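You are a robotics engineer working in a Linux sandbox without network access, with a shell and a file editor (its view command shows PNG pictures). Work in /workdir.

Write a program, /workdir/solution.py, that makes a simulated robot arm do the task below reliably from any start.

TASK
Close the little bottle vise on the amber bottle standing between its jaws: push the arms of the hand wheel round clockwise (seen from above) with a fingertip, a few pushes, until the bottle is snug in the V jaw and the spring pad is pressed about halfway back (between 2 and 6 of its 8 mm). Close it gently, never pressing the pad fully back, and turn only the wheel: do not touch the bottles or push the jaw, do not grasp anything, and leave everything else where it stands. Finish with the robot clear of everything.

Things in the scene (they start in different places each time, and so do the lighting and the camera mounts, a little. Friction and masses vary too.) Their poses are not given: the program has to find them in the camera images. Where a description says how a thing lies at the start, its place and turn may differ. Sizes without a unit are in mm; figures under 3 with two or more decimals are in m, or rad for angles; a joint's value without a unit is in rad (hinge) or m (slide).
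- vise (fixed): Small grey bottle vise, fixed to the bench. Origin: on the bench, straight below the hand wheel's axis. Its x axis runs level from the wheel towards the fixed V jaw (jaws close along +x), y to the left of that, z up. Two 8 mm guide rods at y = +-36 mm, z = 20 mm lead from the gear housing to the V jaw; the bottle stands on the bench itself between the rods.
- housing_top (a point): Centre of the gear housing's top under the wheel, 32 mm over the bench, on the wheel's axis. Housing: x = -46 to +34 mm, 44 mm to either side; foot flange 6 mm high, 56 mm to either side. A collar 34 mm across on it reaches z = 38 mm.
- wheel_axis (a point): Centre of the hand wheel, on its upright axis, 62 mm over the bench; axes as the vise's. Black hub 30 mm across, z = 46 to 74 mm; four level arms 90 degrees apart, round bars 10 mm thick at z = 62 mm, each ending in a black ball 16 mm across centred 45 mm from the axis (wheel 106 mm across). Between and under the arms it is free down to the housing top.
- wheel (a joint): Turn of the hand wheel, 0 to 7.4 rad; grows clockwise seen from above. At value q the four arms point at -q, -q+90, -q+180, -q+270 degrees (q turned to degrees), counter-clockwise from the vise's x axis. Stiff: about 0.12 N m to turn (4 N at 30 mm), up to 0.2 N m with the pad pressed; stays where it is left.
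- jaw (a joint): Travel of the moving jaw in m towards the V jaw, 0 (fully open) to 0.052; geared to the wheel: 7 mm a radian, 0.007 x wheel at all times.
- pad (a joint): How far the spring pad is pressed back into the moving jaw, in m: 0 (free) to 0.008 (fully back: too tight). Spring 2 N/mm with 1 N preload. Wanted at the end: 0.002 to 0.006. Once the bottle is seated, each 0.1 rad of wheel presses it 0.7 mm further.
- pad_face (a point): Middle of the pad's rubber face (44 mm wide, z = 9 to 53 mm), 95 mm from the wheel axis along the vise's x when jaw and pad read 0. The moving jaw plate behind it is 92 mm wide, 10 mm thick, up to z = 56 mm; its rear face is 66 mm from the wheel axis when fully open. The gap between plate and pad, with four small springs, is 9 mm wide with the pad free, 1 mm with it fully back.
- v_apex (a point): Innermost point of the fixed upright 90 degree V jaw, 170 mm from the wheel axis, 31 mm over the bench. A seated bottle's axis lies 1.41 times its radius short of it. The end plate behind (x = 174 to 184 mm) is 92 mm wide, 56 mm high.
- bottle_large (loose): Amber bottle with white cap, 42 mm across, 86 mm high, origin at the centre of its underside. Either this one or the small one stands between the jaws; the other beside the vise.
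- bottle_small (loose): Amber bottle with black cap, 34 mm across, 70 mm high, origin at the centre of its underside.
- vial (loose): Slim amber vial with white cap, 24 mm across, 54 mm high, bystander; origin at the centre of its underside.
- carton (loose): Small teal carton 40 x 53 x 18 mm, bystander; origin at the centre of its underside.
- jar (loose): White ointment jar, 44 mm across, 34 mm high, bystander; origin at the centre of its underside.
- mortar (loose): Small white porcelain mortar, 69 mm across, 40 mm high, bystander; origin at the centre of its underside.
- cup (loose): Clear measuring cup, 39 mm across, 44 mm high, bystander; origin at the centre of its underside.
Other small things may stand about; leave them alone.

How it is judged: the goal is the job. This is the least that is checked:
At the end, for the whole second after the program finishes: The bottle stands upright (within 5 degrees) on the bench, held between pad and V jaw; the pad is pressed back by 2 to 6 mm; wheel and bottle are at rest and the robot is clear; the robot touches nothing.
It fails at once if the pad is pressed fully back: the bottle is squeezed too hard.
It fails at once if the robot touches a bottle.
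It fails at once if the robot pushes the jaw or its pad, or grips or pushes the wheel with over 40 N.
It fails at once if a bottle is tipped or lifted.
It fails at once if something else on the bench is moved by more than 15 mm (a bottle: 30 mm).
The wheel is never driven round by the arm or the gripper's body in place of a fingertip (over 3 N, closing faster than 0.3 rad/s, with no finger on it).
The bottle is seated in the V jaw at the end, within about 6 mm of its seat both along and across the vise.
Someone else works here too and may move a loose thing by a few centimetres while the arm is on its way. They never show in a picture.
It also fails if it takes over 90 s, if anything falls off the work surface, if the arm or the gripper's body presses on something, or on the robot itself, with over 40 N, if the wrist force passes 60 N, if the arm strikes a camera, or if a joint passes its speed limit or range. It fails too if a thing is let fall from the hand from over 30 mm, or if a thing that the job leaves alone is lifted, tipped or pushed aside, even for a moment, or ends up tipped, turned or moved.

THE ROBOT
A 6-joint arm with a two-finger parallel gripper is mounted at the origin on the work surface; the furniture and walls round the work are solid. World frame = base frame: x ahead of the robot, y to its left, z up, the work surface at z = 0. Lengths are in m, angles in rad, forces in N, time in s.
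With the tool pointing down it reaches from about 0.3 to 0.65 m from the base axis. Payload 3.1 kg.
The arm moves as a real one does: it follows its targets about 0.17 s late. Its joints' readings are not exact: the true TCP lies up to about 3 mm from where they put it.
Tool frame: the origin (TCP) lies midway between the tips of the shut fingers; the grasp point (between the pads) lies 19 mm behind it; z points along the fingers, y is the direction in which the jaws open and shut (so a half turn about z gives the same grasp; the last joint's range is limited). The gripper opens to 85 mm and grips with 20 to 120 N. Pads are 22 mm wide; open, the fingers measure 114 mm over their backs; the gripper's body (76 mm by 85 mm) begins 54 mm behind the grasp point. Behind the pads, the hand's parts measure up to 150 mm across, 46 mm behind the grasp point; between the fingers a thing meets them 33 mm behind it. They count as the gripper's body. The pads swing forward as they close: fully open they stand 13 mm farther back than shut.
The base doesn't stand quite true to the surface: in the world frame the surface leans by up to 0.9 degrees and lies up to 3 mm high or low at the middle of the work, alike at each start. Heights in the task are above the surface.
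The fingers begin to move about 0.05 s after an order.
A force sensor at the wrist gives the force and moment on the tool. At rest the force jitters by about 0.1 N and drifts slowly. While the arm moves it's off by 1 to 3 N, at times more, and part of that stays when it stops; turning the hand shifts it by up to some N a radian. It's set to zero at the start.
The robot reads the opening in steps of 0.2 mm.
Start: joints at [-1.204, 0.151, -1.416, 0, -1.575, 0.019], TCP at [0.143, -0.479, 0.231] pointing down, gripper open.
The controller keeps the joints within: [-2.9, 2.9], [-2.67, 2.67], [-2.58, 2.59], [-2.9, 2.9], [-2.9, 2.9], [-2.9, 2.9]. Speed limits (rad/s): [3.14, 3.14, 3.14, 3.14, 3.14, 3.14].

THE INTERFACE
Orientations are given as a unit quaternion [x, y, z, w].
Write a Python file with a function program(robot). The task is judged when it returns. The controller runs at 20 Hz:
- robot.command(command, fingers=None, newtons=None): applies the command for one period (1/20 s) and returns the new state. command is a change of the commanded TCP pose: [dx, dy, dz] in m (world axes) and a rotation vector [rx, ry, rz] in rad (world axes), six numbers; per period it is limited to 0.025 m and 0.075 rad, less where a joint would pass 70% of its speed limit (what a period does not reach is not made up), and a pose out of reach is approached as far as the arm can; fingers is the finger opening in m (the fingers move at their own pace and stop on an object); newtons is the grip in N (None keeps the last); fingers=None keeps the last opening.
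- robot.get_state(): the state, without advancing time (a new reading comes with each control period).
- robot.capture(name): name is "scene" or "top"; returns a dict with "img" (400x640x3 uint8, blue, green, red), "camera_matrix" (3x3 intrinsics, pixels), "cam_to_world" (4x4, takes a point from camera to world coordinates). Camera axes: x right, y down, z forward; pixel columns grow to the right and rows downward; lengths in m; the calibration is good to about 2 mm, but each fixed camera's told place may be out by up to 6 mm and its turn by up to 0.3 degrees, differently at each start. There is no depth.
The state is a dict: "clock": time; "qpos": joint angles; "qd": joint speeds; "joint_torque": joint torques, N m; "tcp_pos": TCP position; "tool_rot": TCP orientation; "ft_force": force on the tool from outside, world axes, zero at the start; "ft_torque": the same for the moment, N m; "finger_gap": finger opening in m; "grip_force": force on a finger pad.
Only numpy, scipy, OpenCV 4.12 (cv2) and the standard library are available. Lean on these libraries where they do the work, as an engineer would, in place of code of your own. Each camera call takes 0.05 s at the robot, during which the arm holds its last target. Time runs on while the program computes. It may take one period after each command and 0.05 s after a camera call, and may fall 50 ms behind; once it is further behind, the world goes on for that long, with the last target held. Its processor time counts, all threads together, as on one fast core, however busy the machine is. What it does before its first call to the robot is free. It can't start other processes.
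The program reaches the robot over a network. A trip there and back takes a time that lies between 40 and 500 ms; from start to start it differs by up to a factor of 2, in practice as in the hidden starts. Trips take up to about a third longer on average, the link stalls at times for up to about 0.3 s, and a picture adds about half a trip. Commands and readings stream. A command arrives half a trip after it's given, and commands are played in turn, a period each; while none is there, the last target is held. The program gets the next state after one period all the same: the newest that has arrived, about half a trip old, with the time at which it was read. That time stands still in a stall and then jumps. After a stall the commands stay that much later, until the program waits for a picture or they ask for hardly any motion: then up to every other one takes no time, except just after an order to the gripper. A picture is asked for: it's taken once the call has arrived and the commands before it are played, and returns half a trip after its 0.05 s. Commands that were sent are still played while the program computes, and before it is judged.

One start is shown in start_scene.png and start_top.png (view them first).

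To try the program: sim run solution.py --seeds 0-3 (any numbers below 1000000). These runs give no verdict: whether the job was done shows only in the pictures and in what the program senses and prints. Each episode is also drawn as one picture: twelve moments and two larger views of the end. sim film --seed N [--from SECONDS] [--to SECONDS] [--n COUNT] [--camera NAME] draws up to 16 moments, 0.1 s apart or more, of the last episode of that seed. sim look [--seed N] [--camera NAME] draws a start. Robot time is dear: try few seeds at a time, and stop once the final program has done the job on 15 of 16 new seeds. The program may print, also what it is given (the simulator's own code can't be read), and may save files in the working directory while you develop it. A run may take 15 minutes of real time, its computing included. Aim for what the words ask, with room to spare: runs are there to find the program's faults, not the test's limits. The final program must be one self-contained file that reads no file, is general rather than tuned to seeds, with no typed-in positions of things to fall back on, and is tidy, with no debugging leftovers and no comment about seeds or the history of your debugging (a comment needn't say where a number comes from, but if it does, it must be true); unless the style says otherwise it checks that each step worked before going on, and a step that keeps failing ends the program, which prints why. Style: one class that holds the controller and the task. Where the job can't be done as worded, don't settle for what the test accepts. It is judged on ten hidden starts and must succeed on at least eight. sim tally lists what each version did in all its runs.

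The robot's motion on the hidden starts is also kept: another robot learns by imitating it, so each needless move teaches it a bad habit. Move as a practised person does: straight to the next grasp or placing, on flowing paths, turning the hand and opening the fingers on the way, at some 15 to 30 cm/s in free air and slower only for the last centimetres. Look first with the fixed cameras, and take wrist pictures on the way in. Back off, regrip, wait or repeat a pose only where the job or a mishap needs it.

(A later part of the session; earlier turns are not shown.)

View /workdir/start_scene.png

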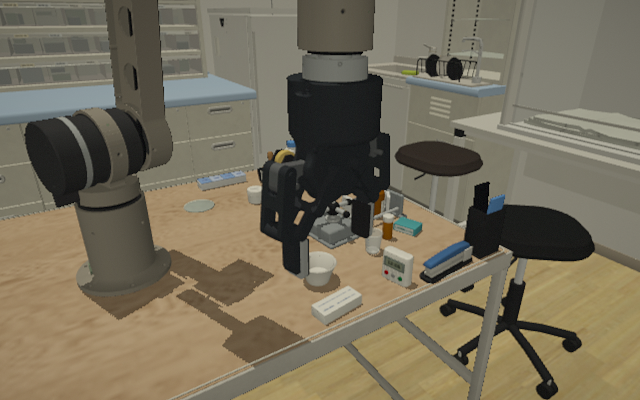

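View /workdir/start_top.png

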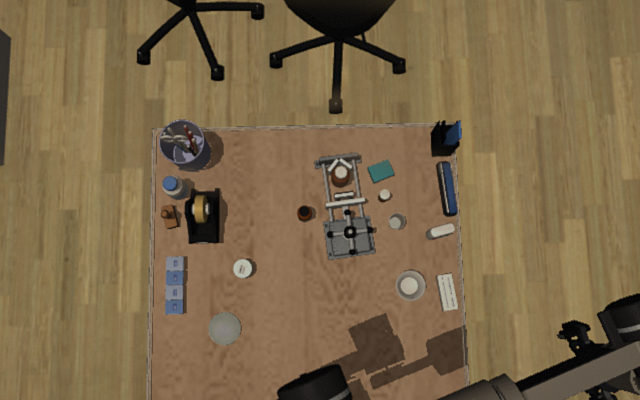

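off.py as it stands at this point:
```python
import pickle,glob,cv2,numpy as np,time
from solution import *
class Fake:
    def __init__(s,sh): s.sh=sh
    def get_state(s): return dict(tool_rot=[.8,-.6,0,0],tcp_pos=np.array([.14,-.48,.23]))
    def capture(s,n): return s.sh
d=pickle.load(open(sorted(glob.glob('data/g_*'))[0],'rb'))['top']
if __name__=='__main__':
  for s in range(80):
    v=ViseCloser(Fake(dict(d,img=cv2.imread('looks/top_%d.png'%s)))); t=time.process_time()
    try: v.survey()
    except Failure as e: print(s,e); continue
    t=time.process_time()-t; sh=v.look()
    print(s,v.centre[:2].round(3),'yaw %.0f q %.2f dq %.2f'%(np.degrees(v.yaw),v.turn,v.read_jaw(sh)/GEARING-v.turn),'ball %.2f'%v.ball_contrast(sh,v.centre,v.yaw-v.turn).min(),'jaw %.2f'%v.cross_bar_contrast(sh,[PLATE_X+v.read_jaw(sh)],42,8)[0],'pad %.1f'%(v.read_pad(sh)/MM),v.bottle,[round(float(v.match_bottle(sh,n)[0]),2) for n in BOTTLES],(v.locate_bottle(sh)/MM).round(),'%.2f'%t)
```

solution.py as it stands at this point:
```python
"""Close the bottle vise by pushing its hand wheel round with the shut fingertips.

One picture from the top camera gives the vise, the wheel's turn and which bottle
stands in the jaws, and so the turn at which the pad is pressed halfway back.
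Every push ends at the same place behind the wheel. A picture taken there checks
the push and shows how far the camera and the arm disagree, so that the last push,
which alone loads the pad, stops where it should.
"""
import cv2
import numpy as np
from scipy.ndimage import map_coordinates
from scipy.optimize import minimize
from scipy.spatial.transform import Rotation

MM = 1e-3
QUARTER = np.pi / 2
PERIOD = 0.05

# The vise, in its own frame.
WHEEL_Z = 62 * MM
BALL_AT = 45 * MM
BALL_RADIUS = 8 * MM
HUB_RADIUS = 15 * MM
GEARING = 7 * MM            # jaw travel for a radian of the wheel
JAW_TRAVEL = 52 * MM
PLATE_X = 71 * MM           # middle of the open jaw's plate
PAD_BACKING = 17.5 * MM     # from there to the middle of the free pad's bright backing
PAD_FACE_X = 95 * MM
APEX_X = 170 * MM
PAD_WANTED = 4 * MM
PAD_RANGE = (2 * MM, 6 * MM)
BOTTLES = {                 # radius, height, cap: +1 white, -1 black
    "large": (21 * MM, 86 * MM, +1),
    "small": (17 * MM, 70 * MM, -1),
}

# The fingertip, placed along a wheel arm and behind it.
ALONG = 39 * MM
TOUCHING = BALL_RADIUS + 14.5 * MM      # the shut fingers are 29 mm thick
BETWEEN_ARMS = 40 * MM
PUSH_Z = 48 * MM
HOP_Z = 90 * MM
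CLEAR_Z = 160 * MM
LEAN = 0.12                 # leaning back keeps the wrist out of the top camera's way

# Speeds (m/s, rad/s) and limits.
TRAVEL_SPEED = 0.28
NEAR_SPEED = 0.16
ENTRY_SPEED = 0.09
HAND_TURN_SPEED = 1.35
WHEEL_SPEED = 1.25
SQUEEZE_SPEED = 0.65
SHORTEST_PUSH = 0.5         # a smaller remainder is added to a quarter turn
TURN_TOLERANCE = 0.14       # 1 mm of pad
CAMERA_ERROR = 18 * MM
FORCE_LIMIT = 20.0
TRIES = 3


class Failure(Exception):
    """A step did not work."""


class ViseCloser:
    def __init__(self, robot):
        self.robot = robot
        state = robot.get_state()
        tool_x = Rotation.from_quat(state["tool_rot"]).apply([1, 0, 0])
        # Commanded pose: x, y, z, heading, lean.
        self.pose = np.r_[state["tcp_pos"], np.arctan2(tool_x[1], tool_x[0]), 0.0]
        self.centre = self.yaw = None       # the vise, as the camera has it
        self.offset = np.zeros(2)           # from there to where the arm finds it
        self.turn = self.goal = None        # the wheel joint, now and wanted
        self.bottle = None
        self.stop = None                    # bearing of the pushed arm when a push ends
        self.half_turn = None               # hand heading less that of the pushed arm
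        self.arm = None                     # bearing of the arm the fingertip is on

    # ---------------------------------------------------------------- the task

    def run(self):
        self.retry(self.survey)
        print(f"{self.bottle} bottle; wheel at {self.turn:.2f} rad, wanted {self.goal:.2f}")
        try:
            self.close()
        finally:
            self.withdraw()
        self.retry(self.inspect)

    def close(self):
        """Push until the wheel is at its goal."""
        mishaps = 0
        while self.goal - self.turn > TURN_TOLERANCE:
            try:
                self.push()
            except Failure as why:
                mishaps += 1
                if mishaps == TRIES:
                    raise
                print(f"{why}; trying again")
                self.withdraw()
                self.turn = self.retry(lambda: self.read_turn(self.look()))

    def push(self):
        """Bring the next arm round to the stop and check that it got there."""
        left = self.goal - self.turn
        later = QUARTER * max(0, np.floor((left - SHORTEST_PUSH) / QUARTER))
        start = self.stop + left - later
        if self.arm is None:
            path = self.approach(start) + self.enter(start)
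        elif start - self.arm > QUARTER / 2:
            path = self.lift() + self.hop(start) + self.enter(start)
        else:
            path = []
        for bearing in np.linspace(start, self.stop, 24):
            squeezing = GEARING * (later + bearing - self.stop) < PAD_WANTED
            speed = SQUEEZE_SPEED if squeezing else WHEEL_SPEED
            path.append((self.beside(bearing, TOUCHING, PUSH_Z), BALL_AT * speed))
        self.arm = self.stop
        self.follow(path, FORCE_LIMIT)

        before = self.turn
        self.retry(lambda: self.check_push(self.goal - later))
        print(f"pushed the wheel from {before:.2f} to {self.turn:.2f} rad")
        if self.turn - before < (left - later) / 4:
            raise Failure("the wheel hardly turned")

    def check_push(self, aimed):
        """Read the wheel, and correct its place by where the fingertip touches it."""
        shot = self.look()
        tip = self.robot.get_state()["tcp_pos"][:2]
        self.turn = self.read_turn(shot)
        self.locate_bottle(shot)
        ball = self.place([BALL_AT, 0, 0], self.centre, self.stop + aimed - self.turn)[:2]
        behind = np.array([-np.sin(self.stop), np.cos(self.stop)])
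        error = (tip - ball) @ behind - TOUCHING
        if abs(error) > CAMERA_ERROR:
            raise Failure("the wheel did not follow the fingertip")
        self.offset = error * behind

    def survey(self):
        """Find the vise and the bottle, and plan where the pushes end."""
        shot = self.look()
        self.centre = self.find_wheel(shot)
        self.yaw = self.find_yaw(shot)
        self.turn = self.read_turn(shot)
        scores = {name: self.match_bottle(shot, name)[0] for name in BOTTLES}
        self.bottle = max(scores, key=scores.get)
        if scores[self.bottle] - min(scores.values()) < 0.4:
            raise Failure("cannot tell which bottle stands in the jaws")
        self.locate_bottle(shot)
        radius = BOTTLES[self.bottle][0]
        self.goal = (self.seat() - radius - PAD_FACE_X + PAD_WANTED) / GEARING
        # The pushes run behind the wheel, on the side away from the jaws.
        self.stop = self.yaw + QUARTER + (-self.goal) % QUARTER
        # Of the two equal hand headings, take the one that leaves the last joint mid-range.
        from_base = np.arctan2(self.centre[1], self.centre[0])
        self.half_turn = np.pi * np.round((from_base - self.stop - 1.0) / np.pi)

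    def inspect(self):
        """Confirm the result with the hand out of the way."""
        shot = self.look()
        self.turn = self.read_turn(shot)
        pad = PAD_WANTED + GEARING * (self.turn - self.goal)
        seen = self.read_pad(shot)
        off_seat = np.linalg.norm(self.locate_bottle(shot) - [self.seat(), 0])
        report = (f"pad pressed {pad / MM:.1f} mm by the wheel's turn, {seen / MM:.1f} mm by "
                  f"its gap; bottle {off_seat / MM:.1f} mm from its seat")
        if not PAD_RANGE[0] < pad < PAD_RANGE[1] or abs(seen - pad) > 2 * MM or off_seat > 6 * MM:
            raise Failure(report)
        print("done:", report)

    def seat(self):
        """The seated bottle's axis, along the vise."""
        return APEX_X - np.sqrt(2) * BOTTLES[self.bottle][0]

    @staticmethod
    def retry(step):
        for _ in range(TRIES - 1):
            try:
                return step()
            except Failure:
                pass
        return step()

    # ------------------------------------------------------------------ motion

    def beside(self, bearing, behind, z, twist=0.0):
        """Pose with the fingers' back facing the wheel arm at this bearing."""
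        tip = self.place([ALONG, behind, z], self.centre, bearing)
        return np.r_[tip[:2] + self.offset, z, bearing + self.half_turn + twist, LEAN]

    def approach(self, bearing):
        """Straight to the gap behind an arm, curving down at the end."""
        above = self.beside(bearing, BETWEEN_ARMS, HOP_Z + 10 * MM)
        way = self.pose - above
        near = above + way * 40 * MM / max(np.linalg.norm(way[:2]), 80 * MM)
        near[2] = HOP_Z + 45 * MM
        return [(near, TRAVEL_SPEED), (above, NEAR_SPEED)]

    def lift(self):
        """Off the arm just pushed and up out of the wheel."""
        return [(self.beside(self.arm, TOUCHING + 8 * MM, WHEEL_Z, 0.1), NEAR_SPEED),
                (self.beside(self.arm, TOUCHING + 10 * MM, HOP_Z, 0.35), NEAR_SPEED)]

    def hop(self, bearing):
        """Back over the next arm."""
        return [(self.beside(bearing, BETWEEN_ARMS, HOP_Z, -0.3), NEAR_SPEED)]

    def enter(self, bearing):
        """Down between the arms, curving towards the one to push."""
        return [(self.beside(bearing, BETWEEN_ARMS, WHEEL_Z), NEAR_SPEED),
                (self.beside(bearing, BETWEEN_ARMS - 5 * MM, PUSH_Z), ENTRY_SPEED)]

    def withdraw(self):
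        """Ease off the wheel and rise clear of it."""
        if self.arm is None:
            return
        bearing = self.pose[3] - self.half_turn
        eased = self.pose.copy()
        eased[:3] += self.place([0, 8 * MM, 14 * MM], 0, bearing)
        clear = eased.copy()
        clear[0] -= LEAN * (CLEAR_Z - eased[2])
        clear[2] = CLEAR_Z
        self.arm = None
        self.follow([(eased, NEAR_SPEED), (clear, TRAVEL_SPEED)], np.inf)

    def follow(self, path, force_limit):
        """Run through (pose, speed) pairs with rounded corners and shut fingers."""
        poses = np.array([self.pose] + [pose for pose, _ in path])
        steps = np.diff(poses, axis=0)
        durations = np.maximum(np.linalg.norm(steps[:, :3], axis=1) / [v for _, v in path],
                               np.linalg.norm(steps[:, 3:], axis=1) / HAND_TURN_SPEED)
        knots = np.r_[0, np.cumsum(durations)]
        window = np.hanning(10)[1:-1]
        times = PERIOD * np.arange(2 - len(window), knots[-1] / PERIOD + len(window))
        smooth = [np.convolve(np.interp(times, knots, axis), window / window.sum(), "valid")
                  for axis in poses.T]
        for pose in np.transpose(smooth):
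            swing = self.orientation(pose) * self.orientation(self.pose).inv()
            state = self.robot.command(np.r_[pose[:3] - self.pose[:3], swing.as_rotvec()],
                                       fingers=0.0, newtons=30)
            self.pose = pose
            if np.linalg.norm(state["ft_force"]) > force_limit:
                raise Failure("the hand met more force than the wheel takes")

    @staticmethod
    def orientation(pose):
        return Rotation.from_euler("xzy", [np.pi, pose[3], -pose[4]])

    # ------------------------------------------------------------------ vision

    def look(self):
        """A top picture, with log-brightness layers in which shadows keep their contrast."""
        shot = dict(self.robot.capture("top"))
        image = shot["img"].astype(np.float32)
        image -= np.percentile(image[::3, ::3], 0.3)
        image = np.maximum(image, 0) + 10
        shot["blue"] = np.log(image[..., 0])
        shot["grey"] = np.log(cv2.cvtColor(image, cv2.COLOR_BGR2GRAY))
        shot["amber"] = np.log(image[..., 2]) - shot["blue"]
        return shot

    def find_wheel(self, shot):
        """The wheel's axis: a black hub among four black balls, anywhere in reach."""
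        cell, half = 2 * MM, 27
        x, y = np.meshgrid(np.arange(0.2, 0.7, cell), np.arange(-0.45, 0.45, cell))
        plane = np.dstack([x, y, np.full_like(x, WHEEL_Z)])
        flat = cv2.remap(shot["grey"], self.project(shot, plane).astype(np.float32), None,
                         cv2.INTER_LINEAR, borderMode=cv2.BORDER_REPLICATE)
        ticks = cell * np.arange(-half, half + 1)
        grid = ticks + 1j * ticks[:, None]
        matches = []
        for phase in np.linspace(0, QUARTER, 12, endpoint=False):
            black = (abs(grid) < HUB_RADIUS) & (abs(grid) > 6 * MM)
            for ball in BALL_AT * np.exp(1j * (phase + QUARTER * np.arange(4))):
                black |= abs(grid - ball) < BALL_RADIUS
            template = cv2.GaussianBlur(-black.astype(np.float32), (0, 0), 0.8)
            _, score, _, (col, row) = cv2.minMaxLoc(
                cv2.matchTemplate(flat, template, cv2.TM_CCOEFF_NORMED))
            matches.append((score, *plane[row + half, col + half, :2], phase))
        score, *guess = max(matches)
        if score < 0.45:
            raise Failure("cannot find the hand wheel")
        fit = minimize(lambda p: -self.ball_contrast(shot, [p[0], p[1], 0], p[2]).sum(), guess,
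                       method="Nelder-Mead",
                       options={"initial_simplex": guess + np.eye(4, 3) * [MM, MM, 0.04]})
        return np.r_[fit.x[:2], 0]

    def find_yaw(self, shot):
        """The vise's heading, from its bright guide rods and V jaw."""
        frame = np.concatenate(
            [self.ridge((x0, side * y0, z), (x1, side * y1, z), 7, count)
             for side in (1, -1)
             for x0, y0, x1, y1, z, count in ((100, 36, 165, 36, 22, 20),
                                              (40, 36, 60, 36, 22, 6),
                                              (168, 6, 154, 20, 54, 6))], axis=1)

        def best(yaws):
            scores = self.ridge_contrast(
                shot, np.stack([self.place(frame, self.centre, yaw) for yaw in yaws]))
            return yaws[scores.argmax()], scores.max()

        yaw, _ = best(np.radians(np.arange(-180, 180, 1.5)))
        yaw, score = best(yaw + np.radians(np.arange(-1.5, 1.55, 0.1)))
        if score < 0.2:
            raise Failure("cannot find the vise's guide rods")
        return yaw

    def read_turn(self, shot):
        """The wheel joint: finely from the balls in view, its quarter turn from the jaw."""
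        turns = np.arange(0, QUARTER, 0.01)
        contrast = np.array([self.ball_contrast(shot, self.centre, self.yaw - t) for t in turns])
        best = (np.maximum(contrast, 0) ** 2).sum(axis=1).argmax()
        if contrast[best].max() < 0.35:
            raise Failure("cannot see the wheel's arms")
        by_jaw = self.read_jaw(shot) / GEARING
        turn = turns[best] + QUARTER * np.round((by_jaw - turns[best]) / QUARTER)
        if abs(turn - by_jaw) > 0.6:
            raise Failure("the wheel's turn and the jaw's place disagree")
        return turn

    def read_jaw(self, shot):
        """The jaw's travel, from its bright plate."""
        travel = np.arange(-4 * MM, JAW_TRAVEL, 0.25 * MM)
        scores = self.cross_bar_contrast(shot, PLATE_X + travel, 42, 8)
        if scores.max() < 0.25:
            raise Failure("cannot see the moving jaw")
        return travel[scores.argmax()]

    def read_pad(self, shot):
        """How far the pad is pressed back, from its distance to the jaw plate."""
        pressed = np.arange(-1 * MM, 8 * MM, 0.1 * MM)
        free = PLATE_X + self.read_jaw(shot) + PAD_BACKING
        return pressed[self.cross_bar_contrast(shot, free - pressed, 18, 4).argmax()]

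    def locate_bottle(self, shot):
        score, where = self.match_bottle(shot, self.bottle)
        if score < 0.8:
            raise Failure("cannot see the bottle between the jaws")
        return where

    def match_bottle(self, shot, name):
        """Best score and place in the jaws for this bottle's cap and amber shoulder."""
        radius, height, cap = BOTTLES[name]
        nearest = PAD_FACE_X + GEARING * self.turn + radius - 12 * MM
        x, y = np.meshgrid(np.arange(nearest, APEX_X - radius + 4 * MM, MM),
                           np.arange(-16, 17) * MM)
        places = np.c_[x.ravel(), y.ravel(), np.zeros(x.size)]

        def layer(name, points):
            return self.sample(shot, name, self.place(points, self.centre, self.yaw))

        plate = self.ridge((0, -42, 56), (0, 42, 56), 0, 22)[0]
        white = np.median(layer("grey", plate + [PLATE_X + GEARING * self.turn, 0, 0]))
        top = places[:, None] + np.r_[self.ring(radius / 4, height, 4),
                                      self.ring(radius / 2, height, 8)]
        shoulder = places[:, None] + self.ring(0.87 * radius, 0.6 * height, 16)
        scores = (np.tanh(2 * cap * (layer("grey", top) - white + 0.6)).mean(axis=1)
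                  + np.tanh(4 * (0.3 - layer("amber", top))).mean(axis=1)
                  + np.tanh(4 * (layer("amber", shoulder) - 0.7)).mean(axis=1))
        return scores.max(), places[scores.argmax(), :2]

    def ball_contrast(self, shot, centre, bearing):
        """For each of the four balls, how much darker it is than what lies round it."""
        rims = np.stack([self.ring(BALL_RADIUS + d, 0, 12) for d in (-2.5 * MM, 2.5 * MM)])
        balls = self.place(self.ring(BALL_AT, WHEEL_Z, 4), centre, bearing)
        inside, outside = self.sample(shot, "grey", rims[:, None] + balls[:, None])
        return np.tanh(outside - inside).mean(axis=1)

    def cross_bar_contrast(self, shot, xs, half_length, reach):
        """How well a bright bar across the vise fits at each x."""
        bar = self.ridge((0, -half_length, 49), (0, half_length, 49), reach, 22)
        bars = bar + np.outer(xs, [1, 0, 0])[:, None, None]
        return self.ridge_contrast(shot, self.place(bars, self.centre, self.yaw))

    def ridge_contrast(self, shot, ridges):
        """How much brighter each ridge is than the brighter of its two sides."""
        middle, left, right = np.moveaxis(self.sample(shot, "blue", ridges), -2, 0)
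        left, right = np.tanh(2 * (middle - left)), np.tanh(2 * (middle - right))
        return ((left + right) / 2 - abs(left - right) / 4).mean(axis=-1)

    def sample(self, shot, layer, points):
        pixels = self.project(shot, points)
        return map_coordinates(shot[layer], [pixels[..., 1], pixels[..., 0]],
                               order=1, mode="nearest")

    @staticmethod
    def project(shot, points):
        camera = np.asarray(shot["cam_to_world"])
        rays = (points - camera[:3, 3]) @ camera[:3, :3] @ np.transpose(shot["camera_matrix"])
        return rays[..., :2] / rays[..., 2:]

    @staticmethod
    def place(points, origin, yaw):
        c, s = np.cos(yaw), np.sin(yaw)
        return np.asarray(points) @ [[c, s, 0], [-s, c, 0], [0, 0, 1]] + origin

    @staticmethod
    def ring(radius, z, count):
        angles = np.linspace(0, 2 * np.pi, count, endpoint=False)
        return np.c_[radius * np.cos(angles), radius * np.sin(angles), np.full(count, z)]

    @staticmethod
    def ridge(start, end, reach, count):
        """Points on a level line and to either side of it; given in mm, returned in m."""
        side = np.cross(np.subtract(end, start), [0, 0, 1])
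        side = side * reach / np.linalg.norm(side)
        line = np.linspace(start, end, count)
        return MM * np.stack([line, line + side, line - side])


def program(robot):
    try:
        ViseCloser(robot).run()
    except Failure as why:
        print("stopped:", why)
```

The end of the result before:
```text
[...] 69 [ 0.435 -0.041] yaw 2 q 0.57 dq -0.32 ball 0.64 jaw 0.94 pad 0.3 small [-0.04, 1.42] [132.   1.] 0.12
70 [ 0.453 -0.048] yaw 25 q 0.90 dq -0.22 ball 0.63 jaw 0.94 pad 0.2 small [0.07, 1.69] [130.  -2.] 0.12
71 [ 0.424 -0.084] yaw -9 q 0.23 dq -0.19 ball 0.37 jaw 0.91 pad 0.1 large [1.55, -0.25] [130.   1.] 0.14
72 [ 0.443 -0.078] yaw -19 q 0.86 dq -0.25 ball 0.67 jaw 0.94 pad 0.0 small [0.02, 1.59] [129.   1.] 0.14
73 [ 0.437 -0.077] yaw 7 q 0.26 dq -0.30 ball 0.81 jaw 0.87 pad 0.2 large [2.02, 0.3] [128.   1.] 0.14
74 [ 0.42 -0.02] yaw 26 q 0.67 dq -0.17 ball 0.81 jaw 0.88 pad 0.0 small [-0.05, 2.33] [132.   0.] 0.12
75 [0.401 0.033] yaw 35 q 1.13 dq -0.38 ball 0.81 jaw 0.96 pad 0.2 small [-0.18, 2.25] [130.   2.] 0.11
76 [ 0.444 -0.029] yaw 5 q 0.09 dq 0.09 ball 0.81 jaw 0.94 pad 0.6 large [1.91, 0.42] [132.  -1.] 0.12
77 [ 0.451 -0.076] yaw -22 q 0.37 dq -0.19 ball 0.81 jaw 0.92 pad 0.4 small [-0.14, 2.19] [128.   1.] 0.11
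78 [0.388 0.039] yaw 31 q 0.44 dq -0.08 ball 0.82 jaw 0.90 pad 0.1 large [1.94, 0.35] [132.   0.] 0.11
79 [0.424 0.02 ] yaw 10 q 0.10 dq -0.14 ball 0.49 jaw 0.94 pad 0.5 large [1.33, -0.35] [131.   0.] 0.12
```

```bash
cd /workdir; python3 -c "
import cv2,numpy as np
ims=[cv2.imread('looks/top_%d.png'%s) for s in (41,71,79)]
z=[cv2.resize(a[120:280,240:400],None,fx=4,fy=4,interpolation=cv2.INTER_CUBIC) for a in ims]
cv2.imwrite('pics/z.png',np.vstack([np.hstack(ims),np.hstack(z)]))
"
```

View /workdir/pics/z.png

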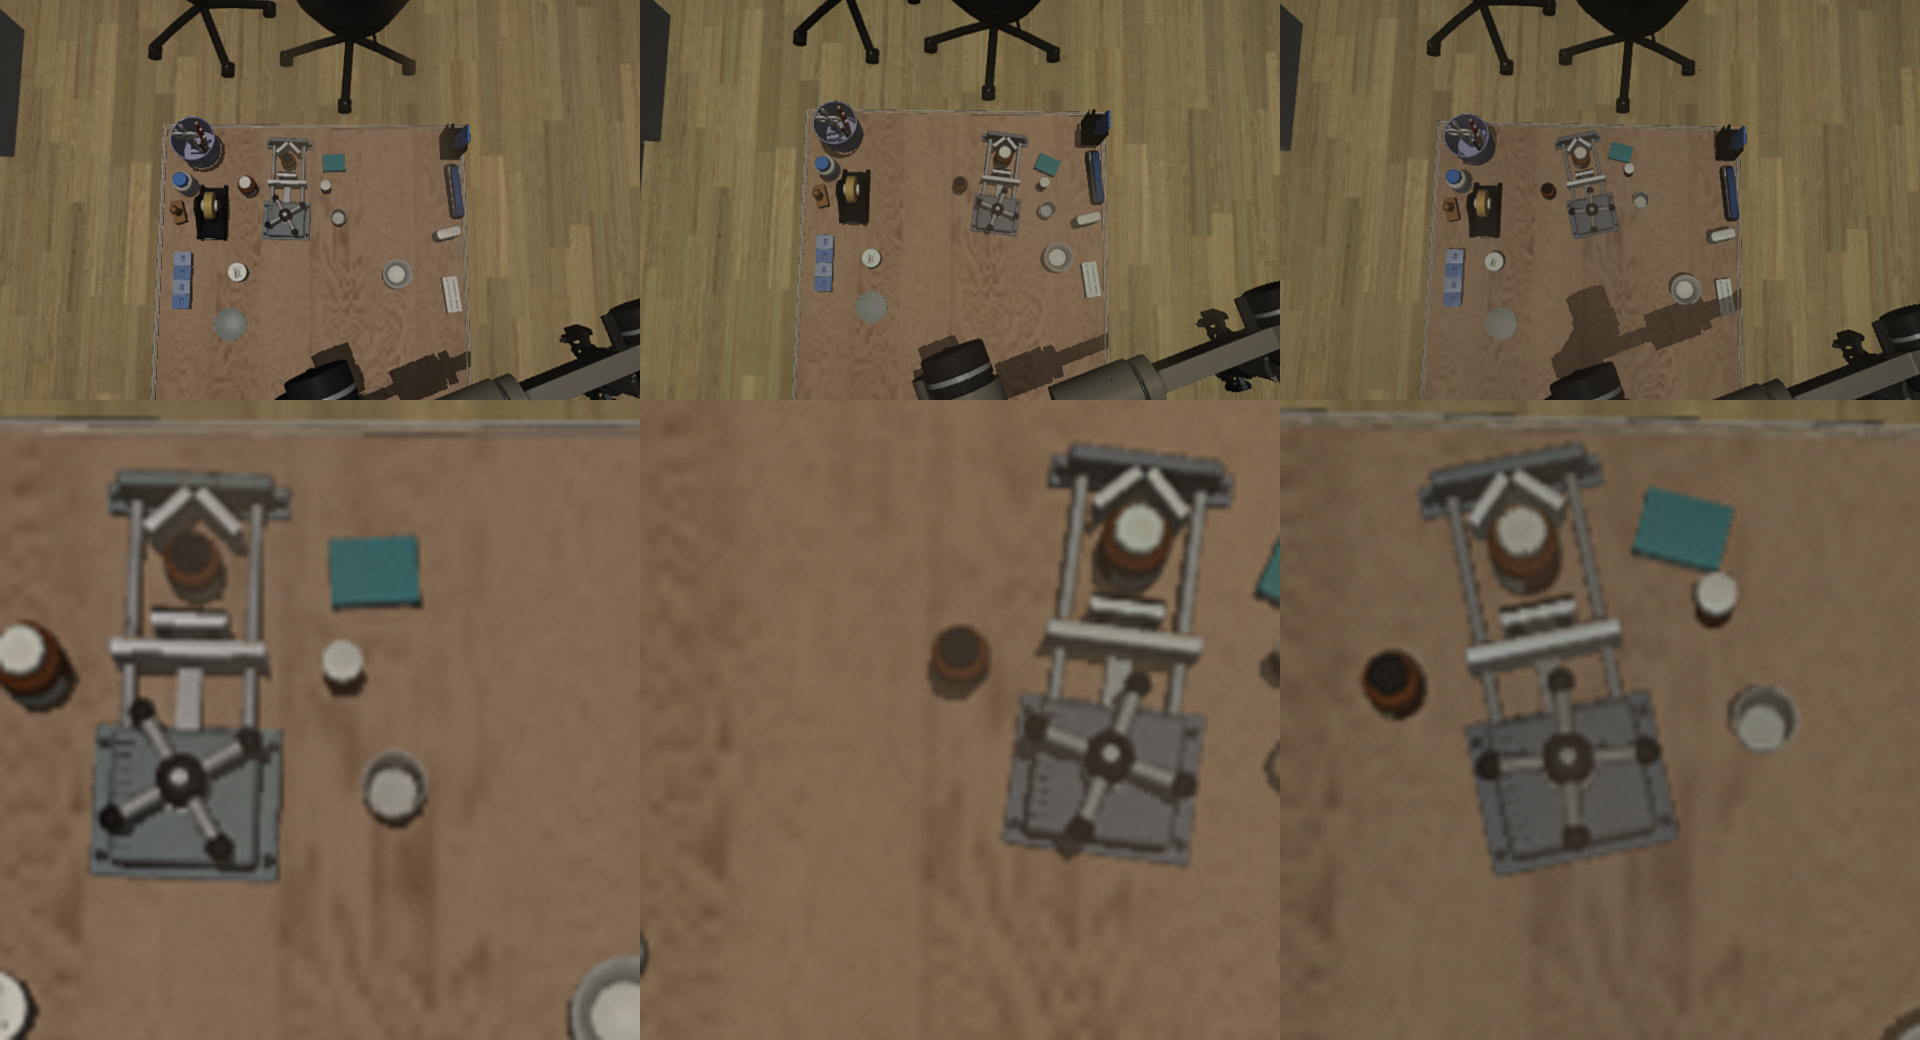

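```bash
cd /workdir; python3 - <<'E'
s=open('solution.py').read()
a=s.index('        """A top picture, with'); b=s.index('        shot["blue"] =')
s=s[:a]+'''        """A top picture, with log-brightness layers in which shadows keep their contrast."""
        shot = dict(self.robot.capture("top"))
        image = shot["img"].astype(np.float32)
        # Smudges on the lens veil parts of the picture; the darkest spots near by tell how much.
        haze = cv2.blur(image, (61, 61)) + 1
        darkest = cv2.morphologyEx((cv2.blur(image, (2, 2)) / haze).min(axis=2),
                                   cv2.MORPH_OPEN, np.ones((25, 25), np.uint8))
        veil = np.clip(cv2.blur(darkest, (11, 11)) - 0.1, 0, 0.7)[..., None]
        image = np.maximum((image - veil * haze) / (1 - veil), 0) + 10
'''+s[b:]
s=s.replace("PLATE_X = 71 * MM           # middle of the open jaw's plate","PLATE_X = 70 * MM           # where the open jaw's plate shows brightest")
open('solution.py','w').write(s)
E
cat > off2.py <<'E'
from off import *
rng=np.random.default_rng(0)
def smudge(im,uv,a,sig):
    Y,X=np.mgrid[:400,:640]; w=a*np.exp(-((X-uv[0])**2+(Y-uv[1])**2)/2/sig**2)[...,None]
    return np.clip(im*(1-w)+w*cv2.GaussianBlur(im,(0,0),25)+rng.normal(0,1.5,im.shape)*w,0,255).astype(np.uint8)
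def ev(im):
    v=ViseCloser(Fake(dict(d,img=im))); t=time.process_time(); v.survey(); t=time.process_time()-t; sh=v.look()
    sc=sorted(v.match_bottle(sh,n)[0] for n in BOTTLES)
    return v,[v.read_jaw(sh)/GEARING-v.turn,v.ball_contrast(sh,v.centre,v.yaw-v.turn).min(),v.cross_bar_contrast(sh,[PLATE_X+v.read_jaw(sh)],42,8)[0],v.read_pad(sh)/MM,sc[1],sc[0],sc[1]-sc[0],t]
if __name__=='__main__':
  np.set_printoptions(precision=2,suppress=True,linewidth=200)
  A=[];B=[];V=[]
  for s in range(80):
    im=cv2.imread('looks/top_%d.png'%s)
    try: v,r=ev(im)
    except Failure as e: print(s,e); continue
    A.append(r); V.append((v.centre,v.yaw,v.turn,v.bottle))
    uv=v.project(d,v.place([rng.uniform(-.03,.15),rng.uniform(-.04,.04),.06],v.centre,v.yaw))
    try: w,r=ev(smudge(im,uv,.55,rng.uniform(20,60)))
    except Failure as e: print(s,'smudged',e); continue
    B.append(r+[np.linalg.norm(w.centre-v.centre)/MM,w.yaw-v.yaw,w.turn-v.turn,w.bottle==v.bottle])
  print('dq ball jaw pad best other margin time | dc dyaw dturn same')
  for X in(A,B): X=np.array(X); print(X.min(0),X.mean(0),X.max(0),sep='\n'); print()
  print(''.join(v[3][0] for v in V))
E
python3 off2.py
```

```text
dq ball jaw pad best other margin time | dc dyaw dturn same
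[-0.24  0.76  0.88 -0.7   1.63 -0.36  1.03  0.1 ]
[-0.04  0.85  0.96  0.13  2.15  0.12  2.04  0.14]
[0.28 0.92 0.99 1.3  2.54 0.7  2.83 0.19]

[-0.27  0.6   0.85 -0.8   1.6  -0.41  1.2   0.11  0.   -0.   -0.01  1.  ]
[-0.03  0.78  0.95  0.18  1.99  0.04  1.95  0.14  0.1  -0.   -0.    1.  ]
[0.31 0.92 0.99 1.2  2.42 0.56 2.58 0.18 0.27 0.   0.01 1.  ]

lsslllsslsllslslssssslssllsslllsllssslsssssslllsllslllllsslssssslssslsslslsslsll
```

```bash
cd /workdir; cat > mkrec.sh <<'F'
cp solution.py rec.py; cat >> rec.py <<'E'

def program(robot):
    import pickle
    log=[];pics=[]
    class P:
        def get_state(s): return robot.get_state()
        def command(s,*a,**k):
            st=robot.command(*a,**k); log.append((v.pose.copy(),st)); return st
        def capture(s,n):
            sh=robot.capture(n); pics.append((sh,robot.get_state(),v.offset.copy())); return sh
    v=ViseCloser(P())
    try: v.run()
    except Failure as e: print('stopped',e)
    print('offset',v.offset/MM,'t',robot.get_state()['clock'])
    m={k:x for k,x in v.__dict__.items() if k!='robot'}
    pickle.dump((log,pics,m),open('/workdir/data/r_%d_%d.pkl'%(v.centre[0]*1e4,v.centre[1]*1e4),'wb'))
E
F
sh mkrec.sh; for s in 50 65 42 71; do sim run rec.py --seeds $s; done
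cat > show2.py <<'E'
import pickle,sys,cv2,numpy as np
from solution import *
rows=[]
for f in sys.argv[1:]:
    log,pics,m=pickle.load(open(f,'rb')); ims=[]
    for sh,st,o in pics[:6]:
        u,v=ViseCloser.project(sh,ViseCloser.place([.055,0,.06],m['centre'],m['yaw'])).astype(int)
        ims.append(cv2.resize((255*(sh['img'][v-60:v+60,u-53:u+53]/255)**.7).astype(np.uint8),None,fx=3,fy=3,interpolation=cv2.INTER_CUBIC))
    rows.append(np.hstack(ims+[ims[0]*0]*(6-len(ims))))
cv2.imwrite('pics/z.png',np.vstack(rows))
E
python3 show2.py $(ls -tr data/r_*)
```

View /workdir/pics/z.png

```text
seed 50: ran (16.79 s, 0.12 s of it while the program computed)
  peaks (forces smoothed over 0.04 s; joint_speed as a share of its limit): {'wrist_N': 5.92, 'joint_speed': 0.5}
  printed:
    small bottle; wheel at 0.28 rad, wanted 5.42
    pushed the wheel from 0.28 to 2.09 rad
    pushed the wheel from 2.09 to 3.82 rad
    pushed the wheel from 3.82 to 5.39 rad
    done: pad pressed 4.1 mm by the wheel's turn, 2.1 mm by its gap; bottle 1.1 mm from its seat
    offset [0.1659351  6.36447881] t 15.3333
seed 50 drawn, picture: /workdir/pics/film_7_50.png
1 run
seed 65: ran (15.42 s, 0.36 s of it while the program computed)
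  peaks (forces smoothed over 0.04 s; joint_speed as a share of its limit): {'wrist_N': 4.81, 'joint_speed': 0.53}
  printed:
    small bottle; wheel at 1.13 rad, wanted 5.42
    pushed the wheel from 1.13 to 2.20 rad
    pushed the wheel from 2.20 to 3.81 rad
    pushed the wheel from 3.81 to 5.39 rad
    done: pad pressed 4.1 mm by the wheel's turn, 3.1 mm by its gap; bottle 2.4 mm from its seat
    offset [1.08521284e-03 8.55323444e-05] t 14.0333
seed 65 drawn, picture: /workdir/pics/film_8_65.png
1 run
seed 42: ran (19.7 s, 0.3 s of it while the program computed)
  peaks (forces smoothed over 0.04 s; joint_speed as a share of its limit): {'wrist_N': 8.79, 'joint_speed': 0.54}
  printed:
    small bottle; wheel at 0.11 rad, wanted 5.42
    pushed the wheel from 0.11 to 0.57 rad
    pushed the wheel from 0.57 to 2.22 rad
    pushed the wheel from 2.22 to 3.82 rad
    pushed the wheel from 3.82 to 5.40 rad
    done: pad pressed 3.9 mm by the wheel's turn, 2.1 mm by its gap; bottle 1.9 mm from its seat
    offset [2.8535658  3.06077281] t 18.2667
seed 42 drawn, picture: /workdir/pics/film_9_42.png
1 run
seed 71: ran (16.42 s, 0.26 s of it while the program computed)
  peaks (forces smoothed over 0.04 s; joint_speed as a share of its limit): {'wrist_N': 4.85, 'joint_speed': 0.53}
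  printed:
    large bottle; wheel at 0.24 rad, wanted 4.04
    pushed the wheel from 0.24 to 0.74 rad
    pushed the wheel from 0.74 to 2.43 rad
    pushed the wheel from 2.43 to 4.00 rad
    stopped pad pressed 4.1 mm by the wheel's turn, 2.0 mm by its gap; bottle 1.5 mm from its seat
    offset [4.16153469 2.51524952] t 14.9667
seed 71 drawn, picture: /workdir/pics/film_10_71.png
1 run
```

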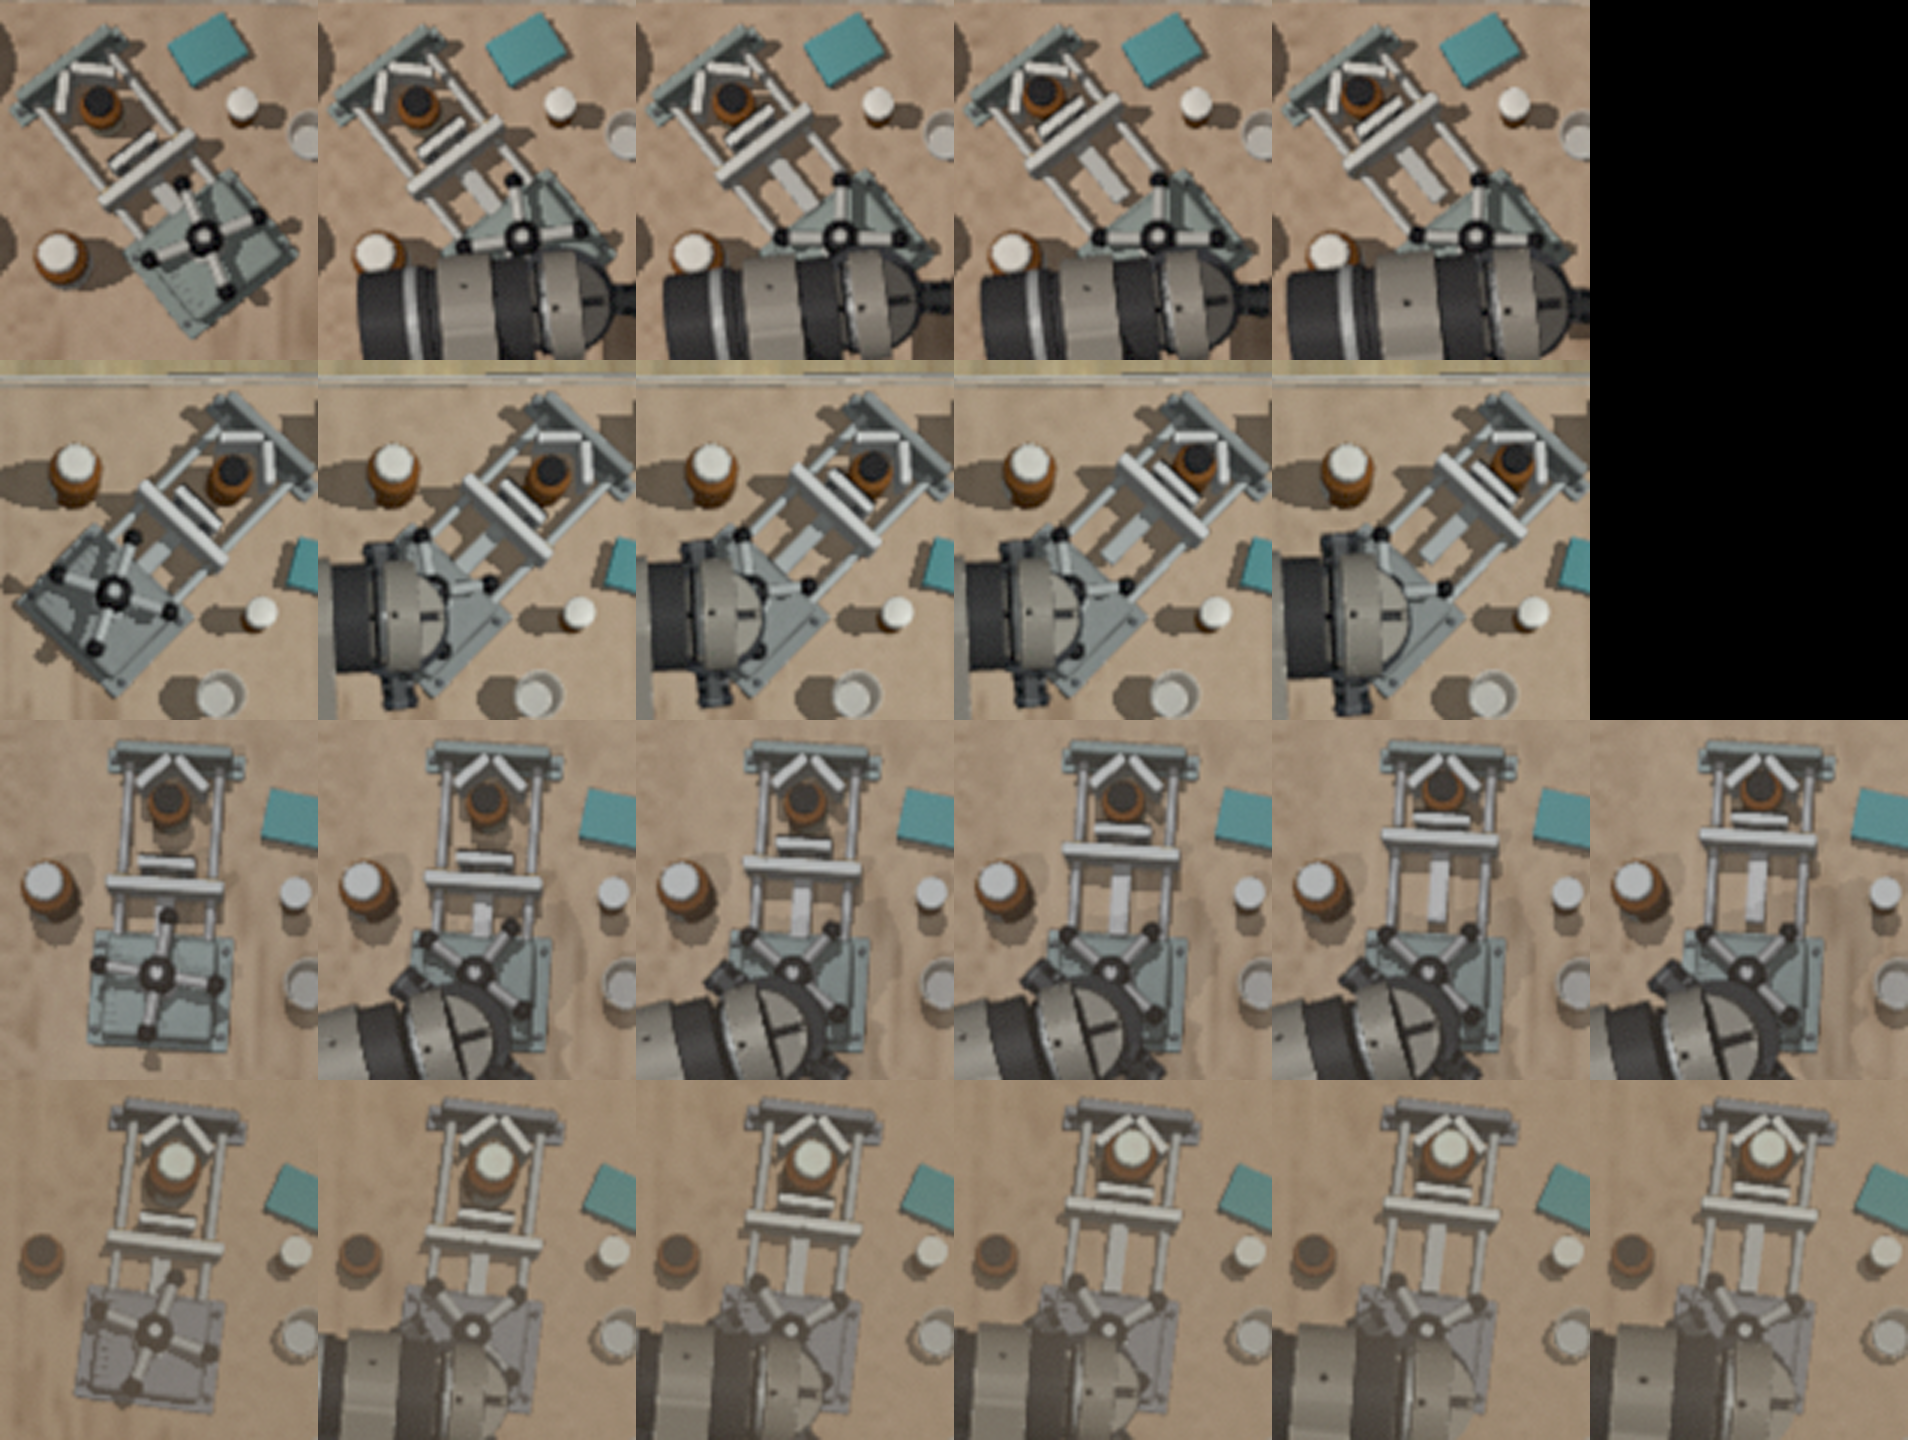

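```bash
cd /workdir; cat > prof.py <<'E'
from off import *
import sys
from scipy.optimize import least_squares
from scipy.special import ndtr
np.set_printoptions(precision=1,suppress=True,linewidth=250)
def fit(v,raw):
    xs=np.arange(62,97,.5)
    X,Y=np.meshgrid(xs*MM+GEARING*v.turn,np.linspace(-.018,.018,37))
    sh=dict(raw,b=raw['img'][...,0].astype(float))
    p=v.sample(sh,'b',v.place(np.dstack([X,Y,X*0+.055]),v.centre,v.yaw)).mean(0)
    def r(u):
        e=[ndtr((xs-x)/u[4]) for x in u[:4]]
        A=np.c_[1-e[0],e[1]-e[2],e[0]-e[1]+e[2]-e[3],e[3]]
        return A@np.linalg.lstsq(A,p,rcond=None)[0]-p
    return least_squares(r,[66,75,82,90,1.7]).x,p[::4]
for f in sys.argv[1:]:
    log,pics,m=pickle.load(open(f,'rb')); print(f)
    for raw,st,o in pics[:6]:
        v=ViseCloser(Fake(raw)); v.__dict__.update(m); sh=v.look(); v.turn=v.read_turn(sh)
        e,p=fit(v,raw)
        print(' q %.2f geared %.1f read %.1f'%(v.turn,max(0,4+7*(v.turn-v.goal)),v.read_pad(sh)/MM),'edges',e,'centres apart %.1f'%((e[2]+e[3]-e[0]-e[1])/2),'front edges %.1f'%(e[3]-e[1]),p.astype(int))
E
python3 prof.py $(ls -tr data/r_*)
```

```text
data/r_4648_279.pkl
 q 0.28 geared 0.0 read -0.5 edges [66.9 75.8 84.4 91.3  1.5] centres apart 16.5 front edges 15.5 [ 38  42  74 123 147 149 134  85  38  27  36  77 132 153 134  76  40  53]
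 q 2.09 geared 0.0 read -0.4 edges [66.8 75.8 84.3 91.4  1.6] centres apart 16.6 front edges 15.7 [ 40  45  81 131 155 157 140  88  40  29  40  85 142 161 138  77  34  37]
 q 3.82 geared 0.0 read -0.3 edges [66.8 75.8 84.3 91.7  1.7] centres apart 16.7 front edges 15.9 [ 40  45  80 130 155 156 139  89  42  30  40  85 141 161 138  76  24  15]
 q 5.39 geared 3.8 read 1.9 edges [66.7 75.8 81.7 89.2  1.6] centres apart 14.2 front edges 13.4 [ 40  46  82 132 155 156 139  87  39  44  99 150 159 126  60  17  13  15]
 q 5.43 geared 4.1 read 2.1 edges [66.7 75.8 81.4 89.   1.7] centres apart 14.0 front edges 13.2 [ 39  46  82 132 156 157 138  85  37  49 108 154 157 118  52  16  14  15]
data/r_4959_-595.pkl
 q 1.13 geared 0.0 read 0.2 edges [67.2 76.2 84.7 91.9  1.6] centres apart 16.6 front edges 15.7 [ 47  52  82 132 163 172 160 110  52  35  43  82 141 168 156  99  40  39]
 q 2.20 geared 0.0 read 0.0 edges [67.3 76.3 84.8 92.   1.7] centres apart 16.6 front edges 15.7 [ 49  52  81 132 167 177 168 118  54  36  43  80 141 174 157  97  33  16]
 q 3.81 geared 0.0 read 1.0 edges [67.4 76.5 84.9 92.3  1.7] centres apart 16.6 front edges 15.8 [ 49  52  80 130 166 177 168 122  58  36  42  79 139 172 162 105  33  10]
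 q 5.39 geared 3.8 read 3.1 edges [67.3 76.4 82.4 89.8  1.7] centres apart 14.2 front edges 13.3 [ 49  52  80 131 167 176 166 119  56  45  90 150 174 152  84  22   9  13]
 q 5.44 geared 4.1 read 3.1 edges [67.3 76.4 82.1 89.4  1.7] centres apart 13.9 front edges 13.0 [ 48  52  80 131 166 175 166 117  54  49 100 157 173 143  70  17   9  13]
data/r_4195_454.pkl
 q 0.11 geared 0.0 read -0.2 edges [66.9 75.9 84.9 91.6  1.6] centres apart 16.8 front edges 15.6 [ 42  44  75 121 149 151 137  92  41  31  37  69 118 150 136  86  43  52]
 q 0.57 geared 0.0 read -0.5 edges [66.9 76.  85.  91.7  1.6] centres apart 16.9 front edges 15.7 [ 43  45  77 125 154 156 143  98  44  34  39  71 121 155 142  92  43  46]
 q 2.22 geared 0.0 read -0.5 edges [66.9 76.  84.8 91.8  1.6] centres apart 16.9 front edges 15.8 [ 43  46  78 126 155 156 142  98  45  33  39  73 124 156 141  90  38  36]
 q 3.82 geared 0.0 read -0.3 edges [67.  76.  84.9 92.1  1.7] centres apart 17.0 front edges 16.0 [ 43  45  76 124 154 156 142  98  43  33  40  73 123 156 142  92  34  22]
 q 5.40 geared 3.9 read 2.0 edges [67.  76.1 82.4 89.5  1.6] centres apart 14.4 front edges 13.5 [ 43  45  76 124 153 156 143  99  44  42  83 134 156 135  75  30  23  26]
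 q 5.41 geared 3.9 read 2.1 edges [67.  76.1 82.3 89.5  1.6] centres apart 14.4 front edges 13.4 [ 43  45  76 124 154 157 143 100  44  44  85 136 156 134  73  29  23  26]
data/r_4281_-800.pkl
 q 0.24 geared 0.0 read -0.7 edges [66.6 75.2 84.4 91.2  1.6] centres apart 16.8 front edges 16.0 [ 46  52  79 118 136 131 113  73  43  39  47  80 123 139 117  68  41  47]
 q 0.74 geared 0.0 read 0.0 edges [66.9 75.3 84.5 91.3  1.6] centres apart 16.8 front edges 16.0 [ 48  53  78 117 139 136 118  78  45  41  48  81 124 144 124  72  42  47]
 q 2.43 geared 0.0 read -0.1 edges [66.8 75.3 84.5 91.6  1.6] centres apart 16.9 front edges 16.2 [ 46  52  78 119 141 138 119  78  44  40  47  80 125 145 124  71  34  29]
 q 4.00 geared 3.7 read 1.7 edges [66.8 75.4 82.2 89.3  1.6] centres apart 14.6 front edges 13.9 [ 46  51  79 119 142 139 121  79  43  47  85 130 145 121  68  33  29  31]
 q 4.06 geared 4.1 read 2.0 edges [66.6 75.3 81.8 88.9  1.6] centres apart 14.4 front edges 13.6 [ 46  52  83 124 144 139 120  75  43  53  94 138 143 113  57  32  30  32]
 q 4.06 geared 4.1 read 2.0 edges [66.6 75.3 81.8 88.9  1.6] centres apart 14.4 front edges 13.6 [ 46  52  83 125 144 139 119  75  42  52  95 138 143 113  57  32  30  31]
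```

```bash
cd /workdir; mkdir -p old; mv data/r_* old/; sh mkrec.sh; python3 - <<'E'
s=open('rec.py').read()
s=s.replace("    try: v.run()\n","""    try:
        v.survey(); g=v.goal; v.goal-=0.7; v.stop+=0.7; v.close(); del pics[1:]
        for k in range(11):
            if k: v.follow([(v.beside(v.stop-0.11*k,TOUCHING,PUSH_Z),0.02)],20)
            for i in range(8): st=robot.command([0]*6)
            sh=v.look(); print('%.2f'%v.read_turn(sh),round(st['grip_force'],2),st['ft_force'].round(1))
        v.goal=g; v.withdraw(); v.look()
""")
open('step.py','w').write(s)
E
sim run step.py --seeds 0-1; sed -i 's/pics\[:6\]/pics/' prof.py; python3 prof.py data/r_* | cut -c1-110
```

```text
seed 0: ran (25.78 s, 0.1 s of it while the program computed)
  peaks (forces smoothed over 0.04 s; joint_speed as a share of its limit): {'wrist_N': 6.08, 'joint_speed': 0.45}
  printed:
    pushed the wheel from 0.96 to 1.68 rad
    pushed the wheel from 1.68 to 3.29 rad
    3.34 2.06 [ 2.4 -3.9 -2.9]
    3.47 2.02 [ 2.  -3.8 -2.8]
    3.61 1.84 [ 1.7 -4.4 -1.4]
    3.75 1.75 [ 1.6 -4.8 -0.7]
    3.89 1.67 [ 0.3 -4.8  0.1]
    3.99 1.8 [-2.7 -3.2  2.2]
    4.08 1.83 [-4.2 -2.5 -1. ]
    4.19 1.56 [-2.6 -3.8 -2.4]
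    4.31 1.63 [-2.4 -4.7 -1.9]
    4.41 1.84 [-2.3 -5.2 -0.5]
    4.51 2.0 [-2.7 -6.   0.4]
    offset [0.32157443 3.57218104] t 24.375
seed 1: ran (28.99 s, 0.1 s of it while the program computed)
  peaks (forces smoothed over 0.04 s; joint_speed as a share of its limit): {'wrist_N': 7.96, 'joint_speed': 0.5}
  printed:
    pushed the wheel from 0.37 to 1.65 rad
    pushed the wheel from 1.65 to 3.11 rad
    pushed the wheel from 3.11 to 4.70 rad
    4.75 1.17 [3.4 0.5 1.2]
    4.84 1.18 [ 3.4 -0.1 -0.2]
    4.95 1.22 [ 2.8 -0.9 -1.2]
    5.04 1.28 [ 2.  -1.  -1.9]
    5.15 1.41 [ 1.8 -1.7 -2.2]
    5.25 1.43 [ 1.9 -2.4 -2.1]
    5.34 1.45 [ 1.6 -2.9 -1.1]
    5.45 1.57 [ 1.  -3.1 -2.3]
    5.55 1.68 [-0.7 -3.1 -2.6]
    5.66 1.78 [-1.  -2.9 -1.4]
    5.76 1.95 [-1.9 -3.2 -1. ]
    offset [ 1.44044312 -5.22466406] t 27.6083
seed 0 drawn, picture: /workdir/pics/film_12_0.png
seed 1 drawn, picture: /workdir/pics/film_12_1.png
2 run
data/r_4432_-194.pkl
 q 0.37 geared 0.0 read -0.5 edges [66.6 75.6 84.5 90.9  1.5] centres apart 16.6 front edges 15.3 [ 32  37  67
 q 4.75 geared 0.0 read -0.1 edges [66.6 75.7 84.5 91.5  1.6] centres apart 16.9 front edges 15.8 [ 33  39  69
 q 4.84 geared 0.0 read -0.3 edges [66.6 75.7 84.5 91.6  1.6] centres apart 16.9 front edges 15.9 [ 33  38  68
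 q 4.95 geared 0.7 read 0.0 edges [66.6 75.6 84.4 91.6  1.6] centres apart 16.9 front edges 16.0 [ 33  38  70 
 q 5.04 geared 1.3 read 0.0 edges [66.7 75.8 84.3 91.5  1.6] centres apart 16.7 front edges 15.7 [ 33  38  68 
 q 5.15 geared 2.1 read 0.7 edges [66.6 75.7 83.5 90.7  1.6] centres apart 16.0 front edges 15.1 [ 33  38  69 
 q 5.25 geared 2.8 read 1.2 edges [66.6 75.7 82.9 90.   1.6] centres apart 15.3 front edges 14.4 [ 33  38  69 
 q 5.34 geared 3.4 read 2.2 edges [66.6 75.7 82.3 89.4  1.6] centres apart 14.7 front edges 13.7 [ 32  38  68 
 q 5.45 geared 4.2 read 2.7 edges [66.7 75.7 81.5 88.6  1.6] centres apart 13.9 front edges 12.9 [ 33  38  68 
 q 5.55 geared 4.9 read 3.4 edges [66.6 75.7 80.9 87.9  1.6] centres apart 13.3 front edges 12.3 [ 33  38  69 
 q 5.66 geared 5.7 read 3.9 edges [66.5 75.4 80.2 87.2  1.6] centres apart 12.8 front edges 11.8 [ 33  39  71 
 q 5.76 geared 6.4 read 4.6 edges [66.6 75.4 79.7 86.5  1.6] centres apart 12.1 front edges 11.1 [ 33  38  69 
 q 5.76 geared 6.4 read 4.6 edges [66.6 75.4 79.7 86.5  1.6] centres apart 12.1 front edges 11.1 [ 33  38  70 
data/r_4442_192.pkl
 q 0.96 geared 0.0 read -0.4 edges [67.2 76.  84.9 91.7  1.5] centres apart 16.7 front edges 15.7 [ 50  51  79
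 q 3.34 geared 0.0 read 0.0 edges [67.2 76.1 84.9 92.3  1.7] centres apart 17.0 front edges 16.3 [ 55  54  83 
 q 3.47 geared 0.0 read -0.2 edges [67.2 76.2 84.9 92.4  1.7] centres apart 16.9 front edges 16.2 [ 59  54  83
 q 3.61 geared 1.0 read -0.4 edges [67.1 75.9 84.7 92.4  1.7] centres apart 17.0 front edges 16.5 [ 54  55  85
 q 3.75 geared 2.0 read 0.1 edges [67.  75.9 84.4 91.8  1.7] centres apart 16.6 front edges 15.9 [ 57  54  88 
 q 3.89 geared 2.9 read 0.7 edges [66.8 75.9 83.5 90.9  1.6] centres apart 15.9 front edges 15.0 [ 55  57  91 
 q 3.99 geared 3.6 read 1.5 edges [67.  75.9 82.9 90.2  1.7] centres apart 15.1 front edges 14.3 [ 53  55  87 
 q 4.08 geared 4.3 read 2.2 edges [67.1 76.2 82.3 89.6  1.6] centres apart 14.3 front edges 13.4 [ 52  54  84 
 q 4.19 geared 5.0 read 3.2 edges [67.2 76.1 81.6 88.9  1.6] centres apart 13.6 front edges 12.8 [ 52  54  84 
 q 4.31 geared 5.9 read 3.4 edges [67.1 75.8 80.9 88.   1.6] centres apart 13.0 front edges 12.2 [ 53  55  86 
 q 4.41 geared 6.6 read 4.6 edges [67.2 76.  80.2 87.3  1.6] centres apart 12.2 front edges 11.3 [ 53  54  84 
 q 4.51 geared 7.3 read 4.9 edges [67.1 75.8 79.6 86.6  1.6] centres apart 11.7 front edges 10.8 [ 55  55  85 
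 q 4.53 geared 7.4 read 4.9 edges [71.3 71.3 83.2 83.2  3. ] centres apart 11.9 front edges 11.9 [ 54  56  88
```

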